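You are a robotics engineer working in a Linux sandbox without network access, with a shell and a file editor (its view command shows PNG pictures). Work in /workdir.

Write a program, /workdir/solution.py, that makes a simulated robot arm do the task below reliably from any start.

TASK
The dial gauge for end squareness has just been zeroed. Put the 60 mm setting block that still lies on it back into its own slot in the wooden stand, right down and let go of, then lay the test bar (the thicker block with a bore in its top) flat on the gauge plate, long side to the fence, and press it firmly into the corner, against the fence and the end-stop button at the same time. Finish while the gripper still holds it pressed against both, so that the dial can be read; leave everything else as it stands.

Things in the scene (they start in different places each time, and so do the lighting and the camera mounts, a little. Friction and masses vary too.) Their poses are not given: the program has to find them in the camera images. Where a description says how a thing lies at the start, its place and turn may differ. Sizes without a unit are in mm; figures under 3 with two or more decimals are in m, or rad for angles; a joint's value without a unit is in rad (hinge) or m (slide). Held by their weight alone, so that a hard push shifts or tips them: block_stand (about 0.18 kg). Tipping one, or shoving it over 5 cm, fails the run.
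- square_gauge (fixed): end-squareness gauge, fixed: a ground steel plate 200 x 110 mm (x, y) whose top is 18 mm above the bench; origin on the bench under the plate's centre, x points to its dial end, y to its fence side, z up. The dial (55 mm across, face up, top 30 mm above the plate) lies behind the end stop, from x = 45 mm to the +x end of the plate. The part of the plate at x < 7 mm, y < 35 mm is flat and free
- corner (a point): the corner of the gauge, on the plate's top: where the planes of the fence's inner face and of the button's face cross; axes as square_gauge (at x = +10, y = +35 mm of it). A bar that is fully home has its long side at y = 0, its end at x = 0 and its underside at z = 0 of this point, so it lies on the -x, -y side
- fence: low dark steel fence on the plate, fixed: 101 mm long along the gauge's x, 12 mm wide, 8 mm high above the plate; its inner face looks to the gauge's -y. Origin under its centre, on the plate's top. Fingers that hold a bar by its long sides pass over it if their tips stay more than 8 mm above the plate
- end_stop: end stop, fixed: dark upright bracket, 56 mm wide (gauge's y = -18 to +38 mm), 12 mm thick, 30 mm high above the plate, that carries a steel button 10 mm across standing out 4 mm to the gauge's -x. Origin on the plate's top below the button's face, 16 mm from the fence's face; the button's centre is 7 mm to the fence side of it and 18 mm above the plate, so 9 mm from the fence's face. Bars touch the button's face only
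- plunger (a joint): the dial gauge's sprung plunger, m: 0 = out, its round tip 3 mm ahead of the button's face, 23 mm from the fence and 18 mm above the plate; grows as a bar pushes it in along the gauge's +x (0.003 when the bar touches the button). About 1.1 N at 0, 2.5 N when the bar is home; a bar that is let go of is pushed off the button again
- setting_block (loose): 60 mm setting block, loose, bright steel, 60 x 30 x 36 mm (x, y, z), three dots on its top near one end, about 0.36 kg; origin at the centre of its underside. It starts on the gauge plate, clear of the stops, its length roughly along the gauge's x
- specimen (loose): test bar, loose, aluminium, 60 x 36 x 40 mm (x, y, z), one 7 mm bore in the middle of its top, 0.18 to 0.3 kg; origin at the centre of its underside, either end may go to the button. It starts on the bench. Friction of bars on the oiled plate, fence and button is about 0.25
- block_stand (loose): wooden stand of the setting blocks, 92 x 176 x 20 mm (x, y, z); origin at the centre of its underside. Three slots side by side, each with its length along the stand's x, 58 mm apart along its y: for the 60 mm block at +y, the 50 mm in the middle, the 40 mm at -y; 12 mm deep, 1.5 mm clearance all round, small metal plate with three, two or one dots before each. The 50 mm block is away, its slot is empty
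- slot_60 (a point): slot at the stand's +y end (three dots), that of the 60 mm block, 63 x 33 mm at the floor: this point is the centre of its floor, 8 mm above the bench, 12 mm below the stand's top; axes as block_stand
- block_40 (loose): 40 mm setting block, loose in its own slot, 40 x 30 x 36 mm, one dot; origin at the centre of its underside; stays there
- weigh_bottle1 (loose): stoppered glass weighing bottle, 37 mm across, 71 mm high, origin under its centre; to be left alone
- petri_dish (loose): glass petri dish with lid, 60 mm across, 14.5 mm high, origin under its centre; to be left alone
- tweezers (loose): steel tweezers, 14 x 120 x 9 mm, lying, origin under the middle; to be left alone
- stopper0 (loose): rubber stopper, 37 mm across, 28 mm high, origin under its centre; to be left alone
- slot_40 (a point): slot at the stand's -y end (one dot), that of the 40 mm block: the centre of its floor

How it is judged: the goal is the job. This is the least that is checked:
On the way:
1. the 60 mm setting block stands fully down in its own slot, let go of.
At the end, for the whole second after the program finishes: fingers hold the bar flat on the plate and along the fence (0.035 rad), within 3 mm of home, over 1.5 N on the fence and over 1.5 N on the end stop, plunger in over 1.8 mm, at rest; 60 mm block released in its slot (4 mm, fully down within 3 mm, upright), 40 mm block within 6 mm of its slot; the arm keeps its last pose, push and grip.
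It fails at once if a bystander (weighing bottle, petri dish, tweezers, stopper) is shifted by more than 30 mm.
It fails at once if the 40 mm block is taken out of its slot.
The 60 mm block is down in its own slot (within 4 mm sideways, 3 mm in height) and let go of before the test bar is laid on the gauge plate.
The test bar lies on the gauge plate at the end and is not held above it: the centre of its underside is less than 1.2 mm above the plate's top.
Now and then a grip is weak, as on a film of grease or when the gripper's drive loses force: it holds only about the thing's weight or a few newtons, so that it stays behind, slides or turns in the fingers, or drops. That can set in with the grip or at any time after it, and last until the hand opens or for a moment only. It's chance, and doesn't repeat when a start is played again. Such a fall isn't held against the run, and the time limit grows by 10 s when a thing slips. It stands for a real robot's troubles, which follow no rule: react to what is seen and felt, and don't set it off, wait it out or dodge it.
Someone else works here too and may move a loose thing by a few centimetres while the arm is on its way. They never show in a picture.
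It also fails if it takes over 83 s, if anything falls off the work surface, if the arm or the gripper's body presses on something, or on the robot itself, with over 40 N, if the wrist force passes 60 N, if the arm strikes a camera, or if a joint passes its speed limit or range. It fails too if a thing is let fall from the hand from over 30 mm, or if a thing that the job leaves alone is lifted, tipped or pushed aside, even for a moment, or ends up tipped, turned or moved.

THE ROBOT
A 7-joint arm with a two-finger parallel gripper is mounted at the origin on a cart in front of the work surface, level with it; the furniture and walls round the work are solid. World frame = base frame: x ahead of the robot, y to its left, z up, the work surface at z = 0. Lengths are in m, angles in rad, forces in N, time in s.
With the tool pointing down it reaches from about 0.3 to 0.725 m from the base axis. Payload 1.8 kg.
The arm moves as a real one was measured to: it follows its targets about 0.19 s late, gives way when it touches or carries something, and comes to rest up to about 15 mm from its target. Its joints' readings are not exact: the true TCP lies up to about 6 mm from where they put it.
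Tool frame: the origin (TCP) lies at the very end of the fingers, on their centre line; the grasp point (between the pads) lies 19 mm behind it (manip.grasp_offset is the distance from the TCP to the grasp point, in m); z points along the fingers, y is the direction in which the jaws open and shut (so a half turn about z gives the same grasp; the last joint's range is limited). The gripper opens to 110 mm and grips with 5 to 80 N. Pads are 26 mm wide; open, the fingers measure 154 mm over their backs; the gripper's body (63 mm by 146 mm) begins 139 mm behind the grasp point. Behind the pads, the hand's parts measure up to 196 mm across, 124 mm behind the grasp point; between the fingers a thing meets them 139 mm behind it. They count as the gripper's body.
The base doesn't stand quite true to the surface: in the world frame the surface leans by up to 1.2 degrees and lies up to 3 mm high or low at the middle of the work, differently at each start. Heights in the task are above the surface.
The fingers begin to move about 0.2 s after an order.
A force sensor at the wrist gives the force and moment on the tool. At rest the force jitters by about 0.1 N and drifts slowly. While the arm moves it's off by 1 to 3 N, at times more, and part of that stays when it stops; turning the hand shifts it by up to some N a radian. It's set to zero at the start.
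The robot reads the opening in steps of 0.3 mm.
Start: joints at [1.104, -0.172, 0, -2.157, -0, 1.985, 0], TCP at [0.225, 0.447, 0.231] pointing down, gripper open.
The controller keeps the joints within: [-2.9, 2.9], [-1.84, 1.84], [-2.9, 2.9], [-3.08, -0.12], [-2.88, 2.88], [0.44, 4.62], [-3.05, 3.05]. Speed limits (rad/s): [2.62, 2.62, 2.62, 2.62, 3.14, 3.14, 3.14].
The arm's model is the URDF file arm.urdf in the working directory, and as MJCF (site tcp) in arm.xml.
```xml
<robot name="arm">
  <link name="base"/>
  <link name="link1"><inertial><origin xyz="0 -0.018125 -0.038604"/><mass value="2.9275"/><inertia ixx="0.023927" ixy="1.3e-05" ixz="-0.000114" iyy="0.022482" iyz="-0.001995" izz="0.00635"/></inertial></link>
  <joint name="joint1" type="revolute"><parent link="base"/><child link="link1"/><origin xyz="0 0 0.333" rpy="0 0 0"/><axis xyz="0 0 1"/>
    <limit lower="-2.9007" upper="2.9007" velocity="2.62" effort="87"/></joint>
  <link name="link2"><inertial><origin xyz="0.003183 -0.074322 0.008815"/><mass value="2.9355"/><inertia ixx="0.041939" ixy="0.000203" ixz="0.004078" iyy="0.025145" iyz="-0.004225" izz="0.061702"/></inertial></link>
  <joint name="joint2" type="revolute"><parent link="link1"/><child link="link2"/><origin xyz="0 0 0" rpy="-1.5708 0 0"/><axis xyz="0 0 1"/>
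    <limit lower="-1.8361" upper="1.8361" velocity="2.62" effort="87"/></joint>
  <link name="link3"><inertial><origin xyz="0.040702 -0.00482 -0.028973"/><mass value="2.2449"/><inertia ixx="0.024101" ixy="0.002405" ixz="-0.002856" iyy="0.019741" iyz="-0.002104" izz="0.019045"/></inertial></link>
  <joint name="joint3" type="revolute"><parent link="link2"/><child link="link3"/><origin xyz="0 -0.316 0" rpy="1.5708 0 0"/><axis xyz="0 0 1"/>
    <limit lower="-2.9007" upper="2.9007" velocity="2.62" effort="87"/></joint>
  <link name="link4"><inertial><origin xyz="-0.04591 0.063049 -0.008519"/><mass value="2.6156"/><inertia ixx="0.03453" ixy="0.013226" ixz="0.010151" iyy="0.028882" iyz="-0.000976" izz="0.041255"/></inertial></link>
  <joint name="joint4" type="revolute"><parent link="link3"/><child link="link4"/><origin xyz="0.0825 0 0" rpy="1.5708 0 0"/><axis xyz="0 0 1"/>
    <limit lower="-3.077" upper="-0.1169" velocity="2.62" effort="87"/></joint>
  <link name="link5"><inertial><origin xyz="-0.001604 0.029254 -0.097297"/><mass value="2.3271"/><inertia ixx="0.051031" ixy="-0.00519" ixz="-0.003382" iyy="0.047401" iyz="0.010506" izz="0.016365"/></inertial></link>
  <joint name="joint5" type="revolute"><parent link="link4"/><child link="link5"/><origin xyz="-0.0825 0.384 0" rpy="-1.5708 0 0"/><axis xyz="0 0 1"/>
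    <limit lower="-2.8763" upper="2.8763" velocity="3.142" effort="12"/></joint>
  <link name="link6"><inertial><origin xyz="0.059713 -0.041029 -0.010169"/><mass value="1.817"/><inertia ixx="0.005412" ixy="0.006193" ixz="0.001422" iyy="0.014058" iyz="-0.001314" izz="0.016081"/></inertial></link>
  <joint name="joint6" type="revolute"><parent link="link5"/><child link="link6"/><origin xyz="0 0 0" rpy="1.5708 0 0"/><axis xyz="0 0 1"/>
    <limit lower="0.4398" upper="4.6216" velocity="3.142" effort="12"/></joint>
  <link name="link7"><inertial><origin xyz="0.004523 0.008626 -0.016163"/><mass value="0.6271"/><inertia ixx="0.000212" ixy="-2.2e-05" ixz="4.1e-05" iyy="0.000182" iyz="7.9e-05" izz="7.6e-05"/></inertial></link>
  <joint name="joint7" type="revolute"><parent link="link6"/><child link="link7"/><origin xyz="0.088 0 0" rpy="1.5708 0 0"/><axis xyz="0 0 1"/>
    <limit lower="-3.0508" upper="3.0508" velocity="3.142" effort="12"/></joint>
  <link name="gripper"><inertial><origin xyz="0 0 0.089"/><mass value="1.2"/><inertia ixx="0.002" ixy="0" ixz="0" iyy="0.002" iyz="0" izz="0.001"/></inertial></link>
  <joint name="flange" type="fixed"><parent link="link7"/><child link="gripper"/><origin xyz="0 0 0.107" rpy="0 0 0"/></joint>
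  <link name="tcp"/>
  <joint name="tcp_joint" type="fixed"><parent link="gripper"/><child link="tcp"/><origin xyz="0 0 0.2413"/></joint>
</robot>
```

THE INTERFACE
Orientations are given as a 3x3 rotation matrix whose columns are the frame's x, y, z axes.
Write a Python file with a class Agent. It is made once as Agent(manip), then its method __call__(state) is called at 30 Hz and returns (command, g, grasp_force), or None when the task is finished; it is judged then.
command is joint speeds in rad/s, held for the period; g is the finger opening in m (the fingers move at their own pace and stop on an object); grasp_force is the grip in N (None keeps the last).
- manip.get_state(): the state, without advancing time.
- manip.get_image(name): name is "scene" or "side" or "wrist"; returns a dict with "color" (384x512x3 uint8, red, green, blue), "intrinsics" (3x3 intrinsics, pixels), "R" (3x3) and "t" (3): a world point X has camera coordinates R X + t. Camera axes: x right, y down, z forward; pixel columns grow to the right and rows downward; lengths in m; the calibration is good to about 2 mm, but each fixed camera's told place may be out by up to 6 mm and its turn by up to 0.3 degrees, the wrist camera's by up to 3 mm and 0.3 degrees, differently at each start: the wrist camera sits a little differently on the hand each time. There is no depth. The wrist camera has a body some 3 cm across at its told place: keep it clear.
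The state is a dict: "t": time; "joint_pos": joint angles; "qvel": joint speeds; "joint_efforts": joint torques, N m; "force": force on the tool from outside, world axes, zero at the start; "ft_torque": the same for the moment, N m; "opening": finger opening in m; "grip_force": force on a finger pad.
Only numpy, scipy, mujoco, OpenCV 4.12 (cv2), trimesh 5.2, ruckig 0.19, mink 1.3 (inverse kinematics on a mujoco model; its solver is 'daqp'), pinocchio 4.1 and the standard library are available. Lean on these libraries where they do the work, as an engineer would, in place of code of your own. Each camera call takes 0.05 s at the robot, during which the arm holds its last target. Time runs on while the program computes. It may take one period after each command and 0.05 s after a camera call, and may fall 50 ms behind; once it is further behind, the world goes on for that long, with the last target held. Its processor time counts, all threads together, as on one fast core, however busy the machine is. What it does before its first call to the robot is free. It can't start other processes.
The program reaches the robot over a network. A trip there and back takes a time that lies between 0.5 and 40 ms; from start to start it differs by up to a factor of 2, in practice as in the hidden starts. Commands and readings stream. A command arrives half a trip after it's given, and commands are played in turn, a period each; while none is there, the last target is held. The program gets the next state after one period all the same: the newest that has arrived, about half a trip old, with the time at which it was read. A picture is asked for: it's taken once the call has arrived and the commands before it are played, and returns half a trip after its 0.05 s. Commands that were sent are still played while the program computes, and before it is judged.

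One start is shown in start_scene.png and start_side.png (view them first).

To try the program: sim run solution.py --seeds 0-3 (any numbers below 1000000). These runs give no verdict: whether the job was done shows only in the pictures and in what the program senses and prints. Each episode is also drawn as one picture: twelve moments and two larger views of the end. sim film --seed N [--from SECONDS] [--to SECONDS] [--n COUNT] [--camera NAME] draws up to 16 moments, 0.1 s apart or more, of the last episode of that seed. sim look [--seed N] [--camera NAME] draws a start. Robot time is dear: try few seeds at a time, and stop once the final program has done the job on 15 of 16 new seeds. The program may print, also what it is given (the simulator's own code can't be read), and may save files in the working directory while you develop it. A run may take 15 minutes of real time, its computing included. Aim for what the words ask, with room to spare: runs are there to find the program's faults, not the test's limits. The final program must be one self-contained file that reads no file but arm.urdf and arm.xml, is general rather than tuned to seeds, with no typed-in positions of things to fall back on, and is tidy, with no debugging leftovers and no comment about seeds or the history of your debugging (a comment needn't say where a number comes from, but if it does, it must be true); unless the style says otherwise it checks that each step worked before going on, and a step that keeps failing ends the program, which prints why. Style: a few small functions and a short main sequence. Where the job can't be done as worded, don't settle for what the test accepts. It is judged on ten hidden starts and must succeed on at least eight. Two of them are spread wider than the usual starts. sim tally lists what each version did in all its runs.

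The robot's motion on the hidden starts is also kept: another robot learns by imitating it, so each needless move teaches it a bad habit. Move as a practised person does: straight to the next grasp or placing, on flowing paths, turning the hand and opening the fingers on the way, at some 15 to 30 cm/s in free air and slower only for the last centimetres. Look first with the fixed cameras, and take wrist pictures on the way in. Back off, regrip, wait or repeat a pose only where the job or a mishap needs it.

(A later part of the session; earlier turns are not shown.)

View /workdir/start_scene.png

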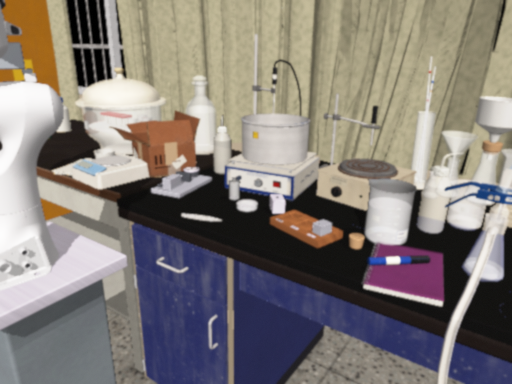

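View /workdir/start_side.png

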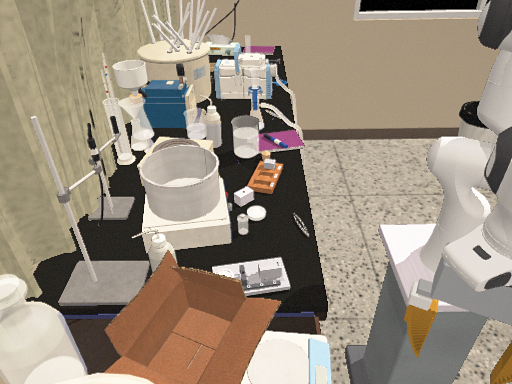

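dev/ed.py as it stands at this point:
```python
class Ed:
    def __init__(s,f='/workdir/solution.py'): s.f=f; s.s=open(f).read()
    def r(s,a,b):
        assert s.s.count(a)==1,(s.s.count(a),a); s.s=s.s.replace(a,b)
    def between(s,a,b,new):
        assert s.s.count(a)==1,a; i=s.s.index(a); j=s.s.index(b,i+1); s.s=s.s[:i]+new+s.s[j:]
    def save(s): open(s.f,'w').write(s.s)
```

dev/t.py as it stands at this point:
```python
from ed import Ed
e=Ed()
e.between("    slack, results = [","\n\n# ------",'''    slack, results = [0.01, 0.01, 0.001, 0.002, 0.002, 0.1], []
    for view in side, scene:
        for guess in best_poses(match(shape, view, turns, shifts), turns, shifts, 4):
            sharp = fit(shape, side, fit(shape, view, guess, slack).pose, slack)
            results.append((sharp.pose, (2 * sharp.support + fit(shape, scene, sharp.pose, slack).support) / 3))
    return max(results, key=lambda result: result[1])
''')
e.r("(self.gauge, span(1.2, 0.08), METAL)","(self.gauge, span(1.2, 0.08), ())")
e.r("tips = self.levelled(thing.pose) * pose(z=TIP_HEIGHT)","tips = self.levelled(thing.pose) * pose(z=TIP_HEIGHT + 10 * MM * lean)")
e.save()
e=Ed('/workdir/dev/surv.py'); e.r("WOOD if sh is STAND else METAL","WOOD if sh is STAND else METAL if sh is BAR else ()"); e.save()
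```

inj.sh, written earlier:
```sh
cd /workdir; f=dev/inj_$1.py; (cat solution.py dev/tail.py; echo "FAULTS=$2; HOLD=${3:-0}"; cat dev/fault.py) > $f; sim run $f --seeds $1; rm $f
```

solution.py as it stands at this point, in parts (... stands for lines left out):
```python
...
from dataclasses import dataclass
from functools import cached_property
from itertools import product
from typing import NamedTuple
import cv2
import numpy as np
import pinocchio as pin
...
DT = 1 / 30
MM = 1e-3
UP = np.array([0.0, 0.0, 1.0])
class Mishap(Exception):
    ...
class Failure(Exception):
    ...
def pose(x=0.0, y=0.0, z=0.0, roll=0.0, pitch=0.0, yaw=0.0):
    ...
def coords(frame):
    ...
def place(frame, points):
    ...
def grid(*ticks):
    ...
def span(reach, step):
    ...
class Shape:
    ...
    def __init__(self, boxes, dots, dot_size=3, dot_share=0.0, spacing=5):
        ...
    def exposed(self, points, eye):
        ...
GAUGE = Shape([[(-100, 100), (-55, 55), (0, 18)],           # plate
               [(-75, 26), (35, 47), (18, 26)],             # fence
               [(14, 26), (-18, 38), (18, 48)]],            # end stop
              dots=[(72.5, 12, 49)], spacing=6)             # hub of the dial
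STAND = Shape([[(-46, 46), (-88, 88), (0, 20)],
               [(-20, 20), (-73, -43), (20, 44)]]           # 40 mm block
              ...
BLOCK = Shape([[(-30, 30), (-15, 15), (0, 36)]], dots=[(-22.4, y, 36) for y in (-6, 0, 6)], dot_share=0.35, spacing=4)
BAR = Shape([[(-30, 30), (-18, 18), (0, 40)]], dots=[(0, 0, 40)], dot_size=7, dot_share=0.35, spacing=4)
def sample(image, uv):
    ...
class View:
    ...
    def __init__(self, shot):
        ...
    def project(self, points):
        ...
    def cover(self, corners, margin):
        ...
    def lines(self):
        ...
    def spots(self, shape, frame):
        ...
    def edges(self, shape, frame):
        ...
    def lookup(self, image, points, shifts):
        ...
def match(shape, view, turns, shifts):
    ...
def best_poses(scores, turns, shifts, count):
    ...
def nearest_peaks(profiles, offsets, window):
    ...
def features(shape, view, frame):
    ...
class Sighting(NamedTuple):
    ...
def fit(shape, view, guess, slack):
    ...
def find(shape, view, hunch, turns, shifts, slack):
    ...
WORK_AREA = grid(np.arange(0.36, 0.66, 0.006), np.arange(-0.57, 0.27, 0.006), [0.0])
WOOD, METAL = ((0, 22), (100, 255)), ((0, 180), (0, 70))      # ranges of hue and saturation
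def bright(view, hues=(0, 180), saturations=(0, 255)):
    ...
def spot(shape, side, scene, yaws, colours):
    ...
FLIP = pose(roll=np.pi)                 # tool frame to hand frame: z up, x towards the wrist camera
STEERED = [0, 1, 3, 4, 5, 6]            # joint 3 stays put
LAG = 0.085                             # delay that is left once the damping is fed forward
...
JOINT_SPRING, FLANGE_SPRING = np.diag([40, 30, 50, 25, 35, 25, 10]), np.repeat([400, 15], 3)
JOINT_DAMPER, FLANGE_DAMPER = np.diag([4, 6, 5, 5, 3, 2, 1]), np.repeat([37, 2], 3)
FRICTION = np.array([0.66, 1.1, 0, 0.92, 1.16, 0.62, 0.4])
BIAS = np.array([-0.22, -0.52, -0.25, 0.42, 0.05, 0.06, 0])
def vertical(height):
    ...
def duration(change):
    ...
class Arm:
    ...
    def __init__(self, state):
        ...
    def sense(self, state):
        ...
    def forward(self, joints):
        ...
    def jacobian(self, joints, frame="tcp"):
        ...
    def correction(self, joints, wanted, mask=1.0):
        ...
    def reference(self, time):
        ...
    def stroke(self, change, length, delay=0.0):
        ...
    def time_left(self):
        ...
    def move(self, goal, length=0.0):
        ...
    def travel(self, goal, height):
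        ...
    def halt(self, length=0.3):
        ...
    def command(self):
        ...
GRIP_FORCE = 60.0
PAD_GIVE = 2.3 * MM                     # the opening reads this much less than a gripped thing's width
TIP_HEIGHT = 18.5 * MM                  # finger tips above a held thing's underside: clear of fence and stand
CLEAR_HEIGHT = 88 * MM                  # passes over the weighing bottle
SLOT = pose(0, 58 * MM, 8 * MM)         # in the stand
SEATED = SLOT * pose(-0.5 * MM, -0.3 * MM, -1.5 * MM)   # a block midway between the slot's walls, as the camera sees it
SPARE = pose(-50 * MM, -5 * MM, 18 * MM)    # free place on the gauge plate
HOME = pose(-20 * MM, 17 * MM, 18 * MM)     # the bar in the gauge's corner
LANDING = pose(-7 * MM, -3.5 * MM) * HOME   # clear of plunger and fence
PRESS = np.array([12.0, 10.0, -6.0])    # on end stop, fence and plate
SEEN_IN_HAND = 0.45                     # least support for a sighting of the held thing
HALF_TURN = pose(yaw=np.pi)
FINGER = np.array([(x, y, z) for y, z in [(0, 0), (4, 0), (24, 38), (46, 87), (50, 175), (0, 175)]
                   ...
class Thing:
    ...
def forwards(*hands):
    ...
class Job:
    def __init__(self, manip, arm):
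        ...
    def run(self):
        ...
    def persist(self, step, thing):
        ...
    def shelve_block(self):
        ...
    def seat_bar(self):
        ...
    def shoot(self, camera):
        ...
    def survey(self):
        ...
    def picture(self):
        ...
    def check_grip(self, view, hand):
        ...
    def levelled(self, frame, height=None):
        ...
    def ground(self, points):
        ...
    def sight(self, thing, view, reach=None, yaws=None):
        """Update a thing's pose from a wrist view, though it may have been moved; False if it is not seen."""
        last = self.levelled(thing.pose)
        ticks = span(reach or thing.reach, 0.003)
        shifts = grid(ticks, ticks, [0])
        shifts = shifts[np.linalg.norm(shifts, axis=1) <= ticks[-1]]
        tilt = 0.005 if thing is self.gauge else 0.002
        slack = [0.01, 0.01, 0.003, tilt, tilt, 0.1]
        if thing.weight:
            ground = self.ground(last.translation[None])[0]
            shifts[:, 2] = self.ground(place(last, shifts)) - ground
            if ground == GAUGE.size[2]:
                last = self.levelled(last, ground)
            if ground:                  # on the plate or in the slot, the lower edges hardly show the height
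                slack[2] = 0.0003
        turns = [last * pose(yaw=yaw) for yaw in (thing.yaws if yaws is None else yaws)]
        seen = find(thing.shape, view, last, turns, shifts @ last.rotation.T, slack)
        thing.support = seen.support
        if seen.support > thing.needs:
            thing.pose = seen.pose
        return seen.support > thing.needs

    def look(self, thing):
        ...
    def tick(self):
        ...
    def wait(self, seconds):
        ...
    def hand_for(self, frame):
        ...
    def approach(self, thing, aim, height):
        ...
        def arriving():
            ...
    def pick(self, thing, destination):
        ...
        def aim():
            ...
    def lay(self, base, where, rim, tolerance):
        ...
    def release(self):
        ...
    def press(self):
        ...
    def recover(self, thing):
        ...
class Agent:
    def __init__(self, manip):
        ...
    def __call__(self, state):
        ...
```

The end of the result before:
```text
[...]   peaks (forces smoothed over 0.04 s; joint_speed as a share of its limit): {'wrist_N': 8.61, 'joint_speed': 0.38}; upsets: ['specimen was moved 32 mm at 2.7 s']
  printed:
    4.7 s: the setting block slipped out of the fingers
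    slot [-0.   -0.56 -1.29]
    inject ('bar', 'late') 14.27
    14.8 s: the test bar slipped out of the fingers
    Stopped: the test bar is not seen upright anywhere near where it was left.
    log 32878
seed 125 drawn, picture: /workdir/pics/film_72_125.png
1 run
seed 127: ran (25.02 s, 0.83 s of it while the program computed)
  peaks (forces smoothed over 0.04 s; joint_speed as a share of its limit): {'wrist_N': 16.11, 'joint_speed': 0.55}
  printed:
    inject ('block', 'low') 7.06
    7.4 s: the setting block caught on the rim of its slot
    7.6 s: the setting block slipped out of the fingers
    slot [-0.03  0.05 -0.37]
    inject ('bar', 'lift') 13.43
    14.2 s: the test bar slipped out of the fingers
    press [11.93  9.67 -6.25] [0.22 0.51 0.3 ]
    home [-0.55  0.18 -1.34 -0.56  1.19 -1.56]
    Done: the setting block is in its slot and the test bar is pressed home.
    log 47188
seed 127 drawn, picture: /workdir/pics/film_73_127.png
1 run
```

```bash
cd /workdir; python3 dev/show.py 53137 4 19; cp pics/views.png pics/v1.png; python3 dev/show.py 32878 3 20; cp pics/views.png pics/v2.png;  python3 - <<'E'
import cv2,numpy as np
a,b=cv2.imread('/workdir/pics/film_71_122.png'),cv2.imread('/workdir/pics/film_72_125.png')
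cv2.imwrite('/workdir/pics/t.png',np.vstack([a[675:],b[675:]]))
E
```

View /workdir/pics/t.png

View /workdir/pics/v1.png

View /workdir/pics/v2.png

```text
5 4.17 z33 BLOCK(h) [ -2.9  -1.5 -19.4  -0.2  92.7  -1.1] 0.74
6 6.26 z104 BLOCK [ 599.9 -105.7   -4.3    3.6    5.4 2944. ] 0.16
7 7.38 z129 BLOCK [ 575.4  -19.    -3.4    4.9    4.8 3084.8] 0.48
8 8.46 z238 BLOCK [ 533.5 -299.1   19.4   -3.5   -5.5 -249.8] 0.66
9 9.58 z137 STAND [ 527.5 -372.1    2.7   -4.4   -5.5 -251.3] 0.61 BLOCK [ 560.4 -303.2   21.     3.8    5.6 2887.6] 0.24
10 9.95 z95 STAND [ 527.7 -371.2    2.6   -4.3   -5.  -251.1] 0.75 BLOCK [ 538.2 -312.5   21.1   -3.4   -5.8 -235.7] 0.48
11 10.12 z88 STAND [ 527.2 -371.1    2.1   -4.5   -5.3 -250.7] 0.74 BLOCK [ 537.9 -313.4   20.4   -3.6   -5.7 -238.8] 0.41
12 10.48 z71 STAND [ 527.6 -370.5    2.1   -4.8   -5.3 -249.6] 0.75 BLOCK [ 538.1 -314.6   20.4   -3.6   -5.4 -237.7] 0.54
13 10.85 z75 STAND [ 527.5 -371.1    2.3   -4.8   -5.1 -249.7] 0.72 BLOCK [ 538.1 -315.1   20.5   -3.6   -5.4 -235.5] 0.59
14 13.02 z39 STAND [ 527.5 -370.6    1.8   -4.9   -5.  -250.7] 0.67 BLOCK [ 497.4 -298.3   16.6    3.     5.8 2814.4] 0.43
15 14.10 z128 BLOCK [ 541.2 -315.2    5.    -4.2   -5.4 -259.2] 0.28
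16 15.18 z237 BLOCK [  460.6  -128.8    -4.3     5.7    -3.7 -1782.2] 0.32
4 3.13 z88 GAUGE [ 568.3   49.9    0.9   -3.1   -3.3 -183.7] 0.90 BLOCK [ 517.2   65.9   18.8   -3.2   -3.8 -253.5] 0.71
5 3.32 z79 GAUGE [ 568.3   49.9    1.    -3.8   -5.1 -184.2] 0.89 BLOCK [ 516.7   65.4   18.7   -3.6   -5.3 -270.2] 0.77
6 4.30 z38 BLOCK(h) [ -2.9  -2.1 -19.7  -0.2 129.1  -1. ] 0.70
7 5.29 z92 GAUGE [ 567.9   49.7    0.9   -2.8   -5.8 -185.2] 0.88 BLOCK [ 516.4   62.2   18.6   -2.6   -5.9 -282.5] 0.75
8 5.34 z92 GAUGE [ 567.9   49.7    0.8   -1.4   -6.4 -185.6] 0.89 BLOCK [ 516.5   62.5   18.5   -0.9   -6.5 -272.6] 0.75
9 5.66 z93 GAUGE [ 567.9   49.7    0.8   -1.2   -6.3 -185.2] 0.90 BLOCK [ 516.4   62.5   18.5   -0.9   -6.3 -273.3] 0.73
10 6.61 z39 BLOCK(h) [ -2.5  -2.1 -20.2  -0.3 128.8  -1.5] 0.70
11 8.43 z108 BLOCK(h) [ -2.6  -2.  -20.6  -0.5 129.2  -2.9] 0.76 STAND [ 578.8 -342.7    2.6   -3.6   -4.8  230.6] 0.80
12 8.81 z81 BLOCK(h) [ -2.5  -1.7 -20.7  -0.5 128.8  -2.7] 0.70 STAND [ 578.7 -342.5    2.6   -4.6   -4.8  230.3] 0.82
13 10.70 z28 STAND [ 579.  -342.4    2.    -3.6   -4.5  232.4] 0.82 BLOCK [ 565.4 -286.9    7.    -3.2   -5.3  229.3] 0.85
14 11.98 z86 BAR [575.3 -57.6   0.6  -2.6  -5.6 108.4] 0.98
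15 12.33 z77 BAR [575.9 -57.6   0.1  -2.7  -5.6 101.9] 0.82
16 13.28 z19 BAR(h) [ -1.1  -1.9 -17.4   0.  113.3   0.2] 0.79
17 14.23 z105 BAR(h) [ -1.4  -2.  -18.5   0.2 113.4   0.7] 0.67 GAUGE [ 567.4   49.1    0.7   -2.2   -5.7 -184.9] 0.85
18 14.59 z102 BAR(h) [ -2.9  -1.6 -25.5   0.3 113.8   1.2] 0.79 GAUGE [ 568.    49.     1.2   -1.3   -7.1 -185.7] 0.90
19 15.38 z63 GAUGE [ 568.2   49.7    0.9   -2.2   -7.  -184.4] 0.83 BAR [ 598.1   83.5   18.9    1.5   -7.1 -649.3] 0.35
20 16.39 z128 BAR [ 569.3   79.6   18.8    2.2    7.1 2952.3] 0.27
21 17.47 z236 BAR [579.9  28.3  19.   -7.3  -0.9 962.6] 0.39
```

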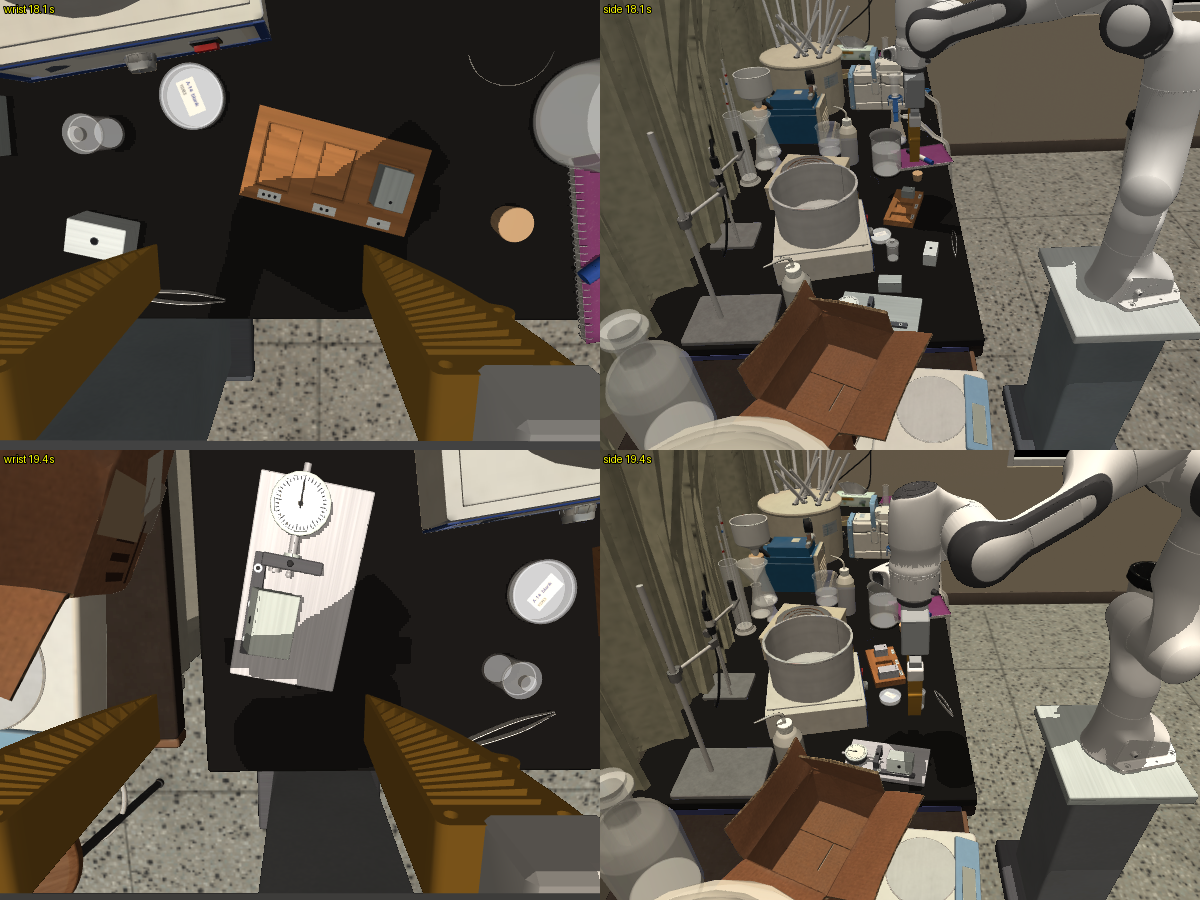

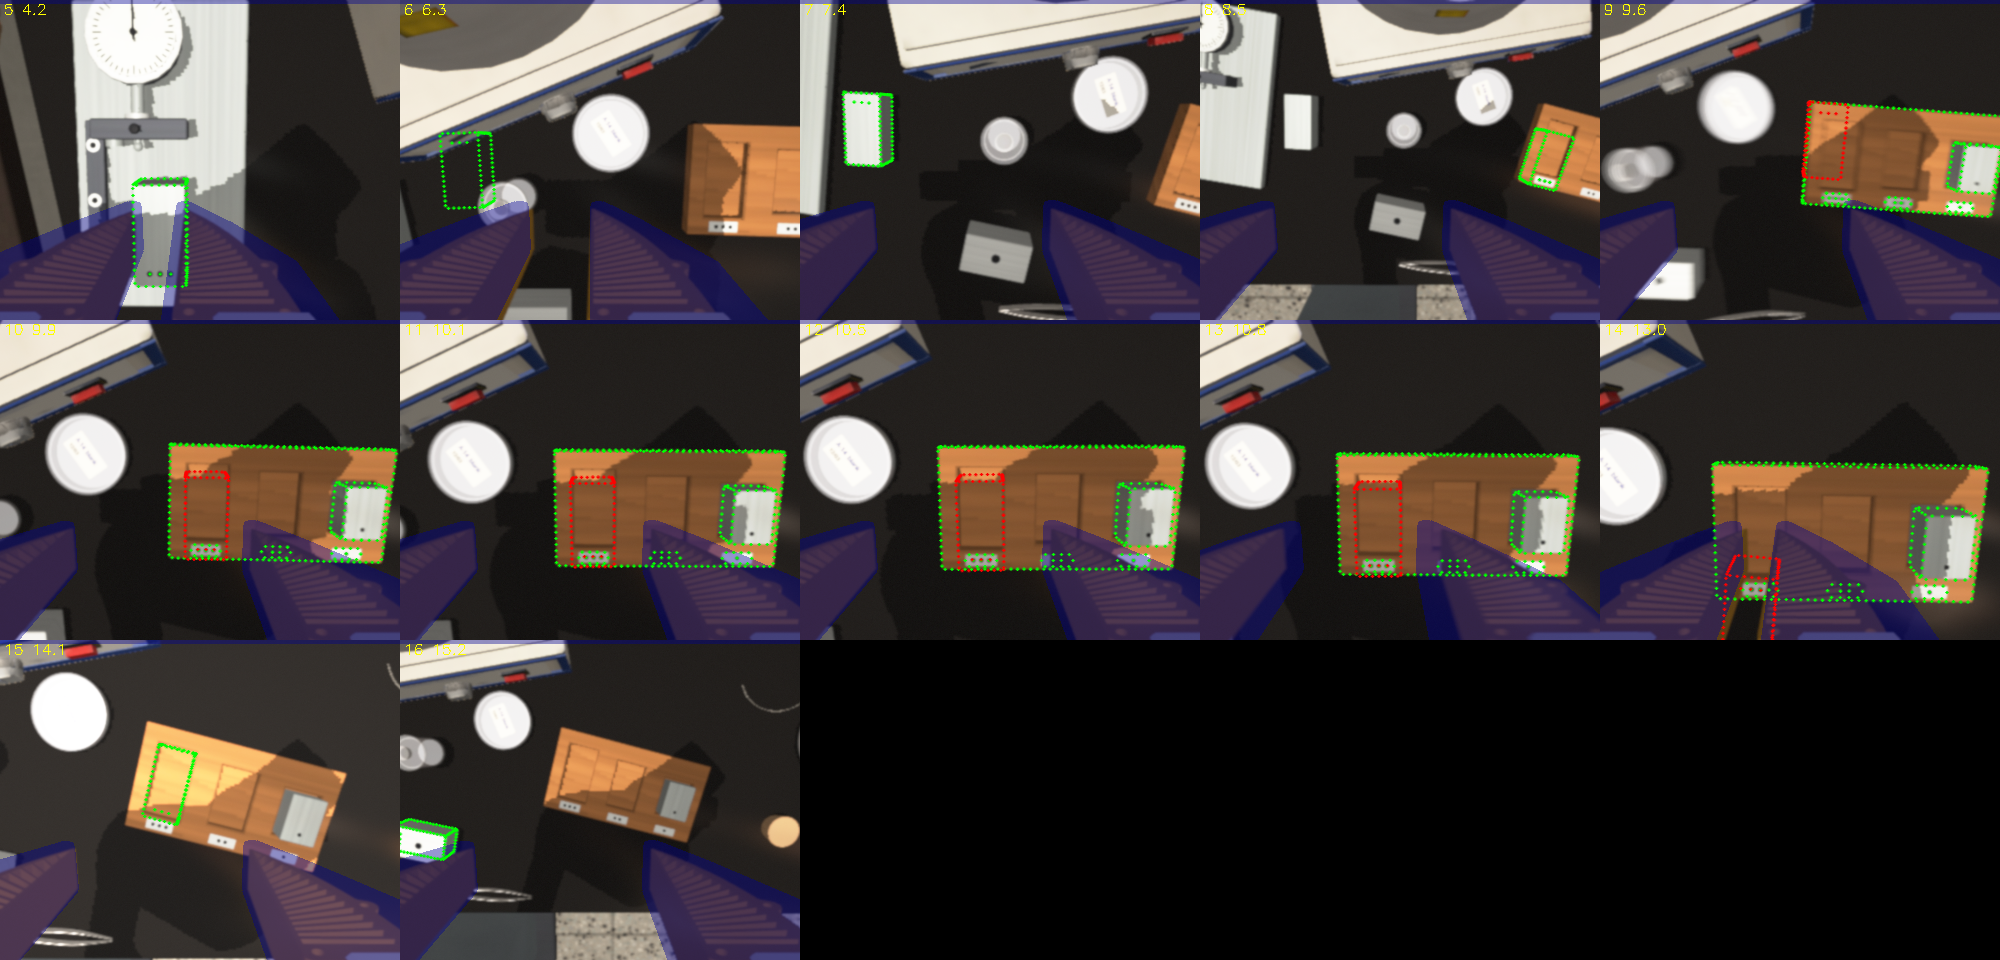

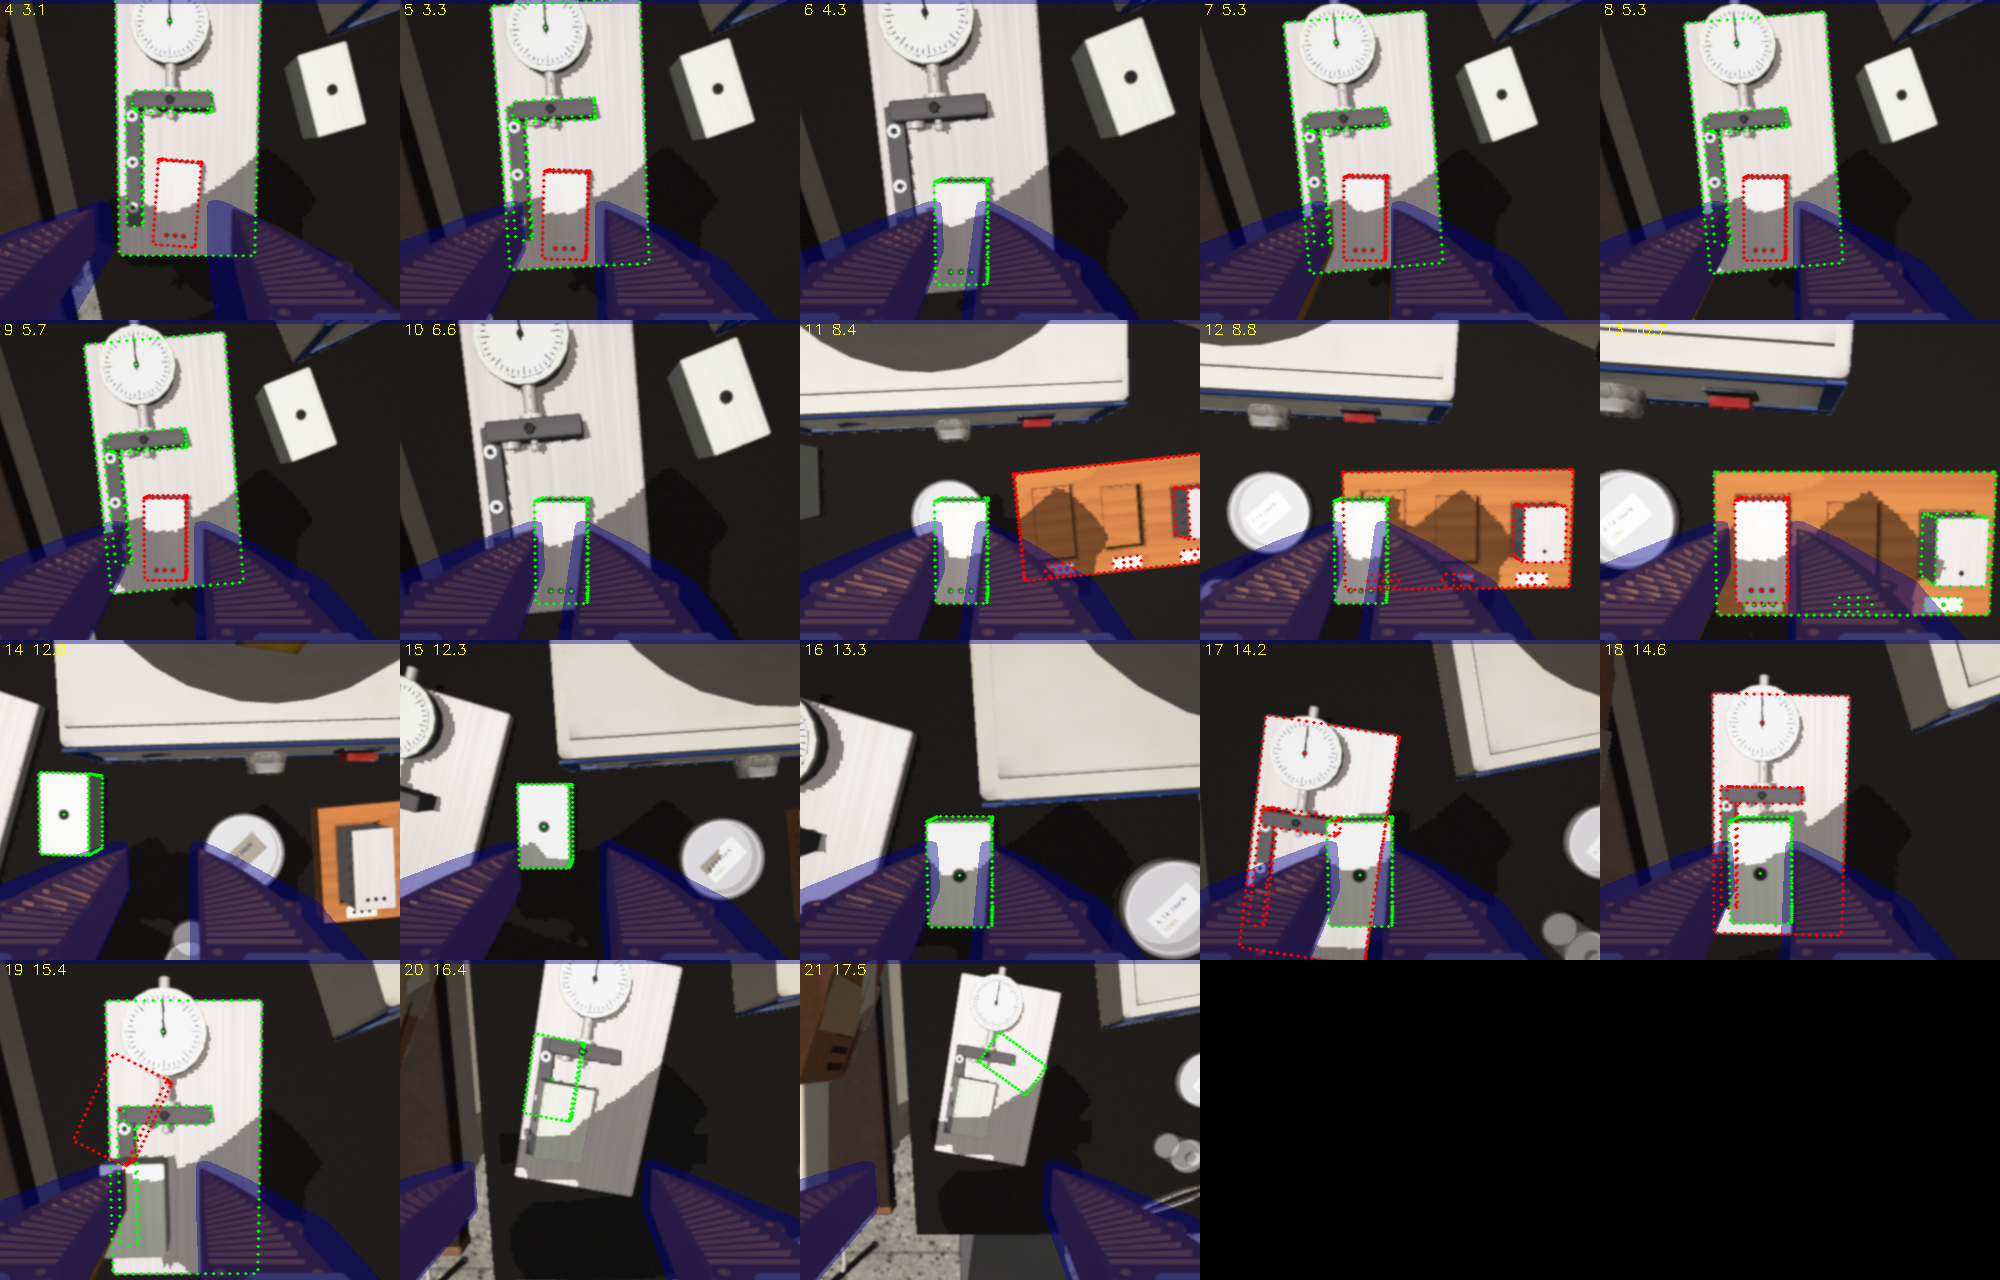

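```bash
cd /workdir; cat > dev/t.py <<'E'
from ed import Ed
e=Ed()
e.r('''            shifts[:, 2] = self.ground(place(last, shifts)) - ground
''','''            shifts[:, 2] = self.ground(place(last, shifts)) - ground
            top = place(last, shifts + thing.shape.size[2] * UP)
            shifts = shifts[sample(bright(view, *WOOD), view.project(top)) == 0]
''')
e.save()
E
python3 dev/t.py; sed -i "s/else .22)/else .36)/" dev/fault.py
sh dev/inj.sh 102 "[('block','rim'),('bar','mid')]" | grep -v drawn & sh dev/inj.sh 103 "[('block','mid'),('bar','late')]"  | grep -v drawn; wait;  sh dev/inj.sh 124 "[('block','late'),('bar','low')]" | grep -v drawn;  sh dev/inj.sh 122 "[('block','mid'),('bar','mid')]" | grep -v drawn
```

```text
seed 103: ran (11.97 s, 1.2 s of it while the program computed)
  peaks (forces smoothed over 0.04 s; joint_speed as a share of its limit): {'wrist_N': 4.85, 'joint_speed': 0.41}; upsets: ['specimen was moved 18 mm at 2.9 s']
  printed:
    inject ('block', 'mid') 6.58
    7.2 s: the setting block slipped out of the fingers
    Stopped: the setting block is not seen upright anywhere near where it was left.
    log 39563
1 run
seed 102: ran (25.38 s, 0.72 s of it while the program computed)
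  peaks (forces smoothed over 0.04 s; joint_speed as a share of its limit): {'wrist_N': 15.45, 'joint_speed': 0.28}; upsets: ['specimen was moved 26 mm at 2.7 s']
  printed:
    slot [-0.02 -0.75 -1.14]
    inject ('bar', 'mid') 11.45
    12.2 s: the test bar slipped out of the fingers
    19.4 s: the test bar may sit askew in the fingers
    press [11.8   9.82 -5.86] [0.84 0.61 0.51]
    home [-2.56  0.89 -9.8   0.13  1.07  1.13]
    Done: the setting block is in its slot and the test bar is pressed home.
    log 55458
1 run
seed 124: ran (14.02 s, 1.28 s of it while the program computed)
  peaks (forces smoothed over 0.04 s; joint_speed as a share of its limit): {'wrist_N': 4.84, 'joint_speed': 0.42}
  printed:
    inject ('block', 'late') 8.68
    9.4 s: the setting block slipped out of the fingers
    Stopped: the setting block is not seen upright anywhere near where it was left.
    log 33511
1 run
seed 122: ran (10.39 s, 1.13 s of it while the program computed)
  peaks (forces smoothed over 0.04 s; joint_speed as a share of its limit): {'wrist_N': 4.82, 'joint_speed': 0.26}; upsets: ['specimen was moved 25 mm at 3.3 s']
  printed:
    inject ('block', 'mid') 5.12
    5.8 s: the setting block slipped out of the fingers
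    Stopped: the setting block is not seen upright anywhere near where it was left.
    log 53137
1 run
```

```bash
cd /workdir; for k in 39563 33511 53137; do python3 dev/show.py $k 5.5 20 | tail -4; cp pics/views.png pics/v_$k.png; done; python3 - <<'E'
import cv2,numpy as np,pickle
r=[]
for k in (39563,33511,53137):
    L=pickle.load(open('/workdir/data/run_%d.pkl'%k,'rb')); r.append(np.hstack([s['color'][...,::-1] for s in L['shots'][-3:]]))
cv2.imwrite('/workdir/pics/t.png',np.vstack(r))
E
python3 dev/show.py 55458 11 26
```

View /workdir/pics/t.png

View /workdir/pics/views.png

```text
6 5.62 z33 BLOCK(h) [  0.2  -2.3 -18.6  -0.1   0.2  -1.4] 0.72
7 7.87 z106 BLOCK [ 456.5 -147.     2.5   -0.1   -1.8 3133.4] 0.32
8 9.02 z130 BLOCK [456.3 -46.7  25.3   0.2   2.3 119.7] 0.30
9 10.12 z238 BLOCK [454.9 -46.   23.5  -0.1   2.4 133.8] 0.33
9 9.35 z71 BLOCK(h) [  9.8   0.9 -30.4  -0.    1.6  -0.3] 0.29 STAND [473.9  28.    3.3  -0.4  21.   38.3] 0.69
10 9.97 z49 STAND [474.   28.2   3.   -0.8  20.7  37.5] 0.69 BLOCK [ 425.7   93.2   18.6    5.3  -19.5 2872.2] 0.27
11 11.03 z130 BLOCK [471.5  81.2  17.7   0.8  20.5  24.2] 0.24
12 12.14 z239 BLOCK [  265.5   114.7     1.9    -6.6   -19.3 -2821.1] 0.33
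6 6.38 z105 BLOCK [ 552.4 -128.6   -3.8   -4.6   -4.3  -11.9] 0.23
7 7.46 z130 BLOCK [ 464.1 -131.2    1.3   -6.5    3.7 1350.1] 0.35
8 8.56 z238 BLOCK [  463.   -132.1     0.1     6.     -3.6 -1796.7] 0.37
14 11.77 z108 BAR(h) [  0.4  -0.9 -25.2   0.   10.7   0.1] 0.92 GAUGE [ 532.2   56.9   -2.6    2.2    1.4 -112.3] 0.86
15 12.12 z104 BAR(h) [ -2.4  -0.7 -35.5   0.   10.9   0.1] 0.26 GAUGE [ 532.9   55.9   -1.     2.6    0.3 -111.6] 0.85
16 12.74 z58 GAUGE [ 533.3   56.7   -1.2    4.9   -0.8 -111.7] 0.81 BAR [ 558.6   39.1   16.8    4.7    1.6 -594.5] 0.51
17 13.79 z129 BAR [ 496.7   22.4   16.6    5.1   -0.3 -181. ] 0.88
18 14.01 z130 GAUGE [ 533.1   56.2   -1.3    4.9    0.  -112. ] 0.85 BAR [ 496.7   22.4   16.5    5.1    0.5 -179.9] 0.88
19 14.39 z108 GAUGE [ 532.5   56.4   -1.5    4.7   -0.3 -112.3] 0.81 BAR [ 495.8   22.8   16.2    4.8    0.4 -168.2] 0.90
20 14.54 z91 GAUGE [ 532.4   56.7   -1.7    0.7    2.9 -110.6] 0.86 BAR [ 495.5   22.8   16.2    0.6    3.5 -174.1] 0.87
21 15.50 z35 BAR(h) [  0.5  -1.  -19.5   0.1   9.8   0.3] 0.78
22 15.55 z35 BAR(h) [  0.5  -1.  -19.8   0.2  10.2   0.7] 0.83 GAUGE [ 532.7   57.5   -1.9   -5.1    5.6 -109.7] 0.78
23 15.93 z51 BAR(h) [  0.4  -1.  -19.9   0.3  10.7   0.9] 0.82 GAUGE [ 532.8   57.3   -1.8   -6.9    7.5 -109.7] 0.81
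24 16.28 z100 BAR(h) [  0.4  -0.9 -19.6   0.3  11.2   1.1] 0.67 GAUGE [ 532.7   55.9   -1.    -3.4    5.  -112.5] 0.83
25 16.63 z93 BAR(h) [  0.4  -0.7 -19.6   0.3  11.6   1.4] 0.65 GAUGE [ 533.1   56.    -0.7   -1.3    1.8 -111.9] 0.84
26 16.78 z72 BAR(h) [ -1.1   0.4 -26.8   0.4  11.3   1.6] 0.76 GAUGE [ 533.4   56.4   -0.8    0.4    0.6 -111.8] 0.86
27 17.13 z61 BAR(h) [ -0.9   0.3 -26.    0.4  11.    1.7] 0.75 GAUGE [ 533.4   56.6   -1.    -2.     1.2 -110.4] 0.85
28 19.99 z34 GAUGE [ 533.4   57.    -1.1    0.1    0.2 -110.7] 0.80 BAR [ 509.8   72.1   16.7    0.1    0.5 -109.2] 0.62
29 20.98 z35 BAR(h) [ -0.5  -0.8 -18.1  -0.   11.8   0.3] 0.83
30 21.02 z35 BAR(h) [ -0.5  -0.8 -18.1  -0.1  12.4   0.5] 0.83 GAUGE [ 533.4   57.    -1.    -3.4    0.8 -110.4] 0.80
31 21.31 z41 BAR(h) [ -0.4  -0.4 -18.    0.   12.5   1.2] 0.76 GAUGE [ 533.4   56.9   -0.9   -6.1    0.6 -110.1] 0.81
32 24.02 z35 BAR(h) [ -3.    0.3 -27.7   0.1  13.6   1.2] 0.61 GAUGE [ 534.4   57.2   -0.5   -5.7   -0.4 -110.6] 0.81
```

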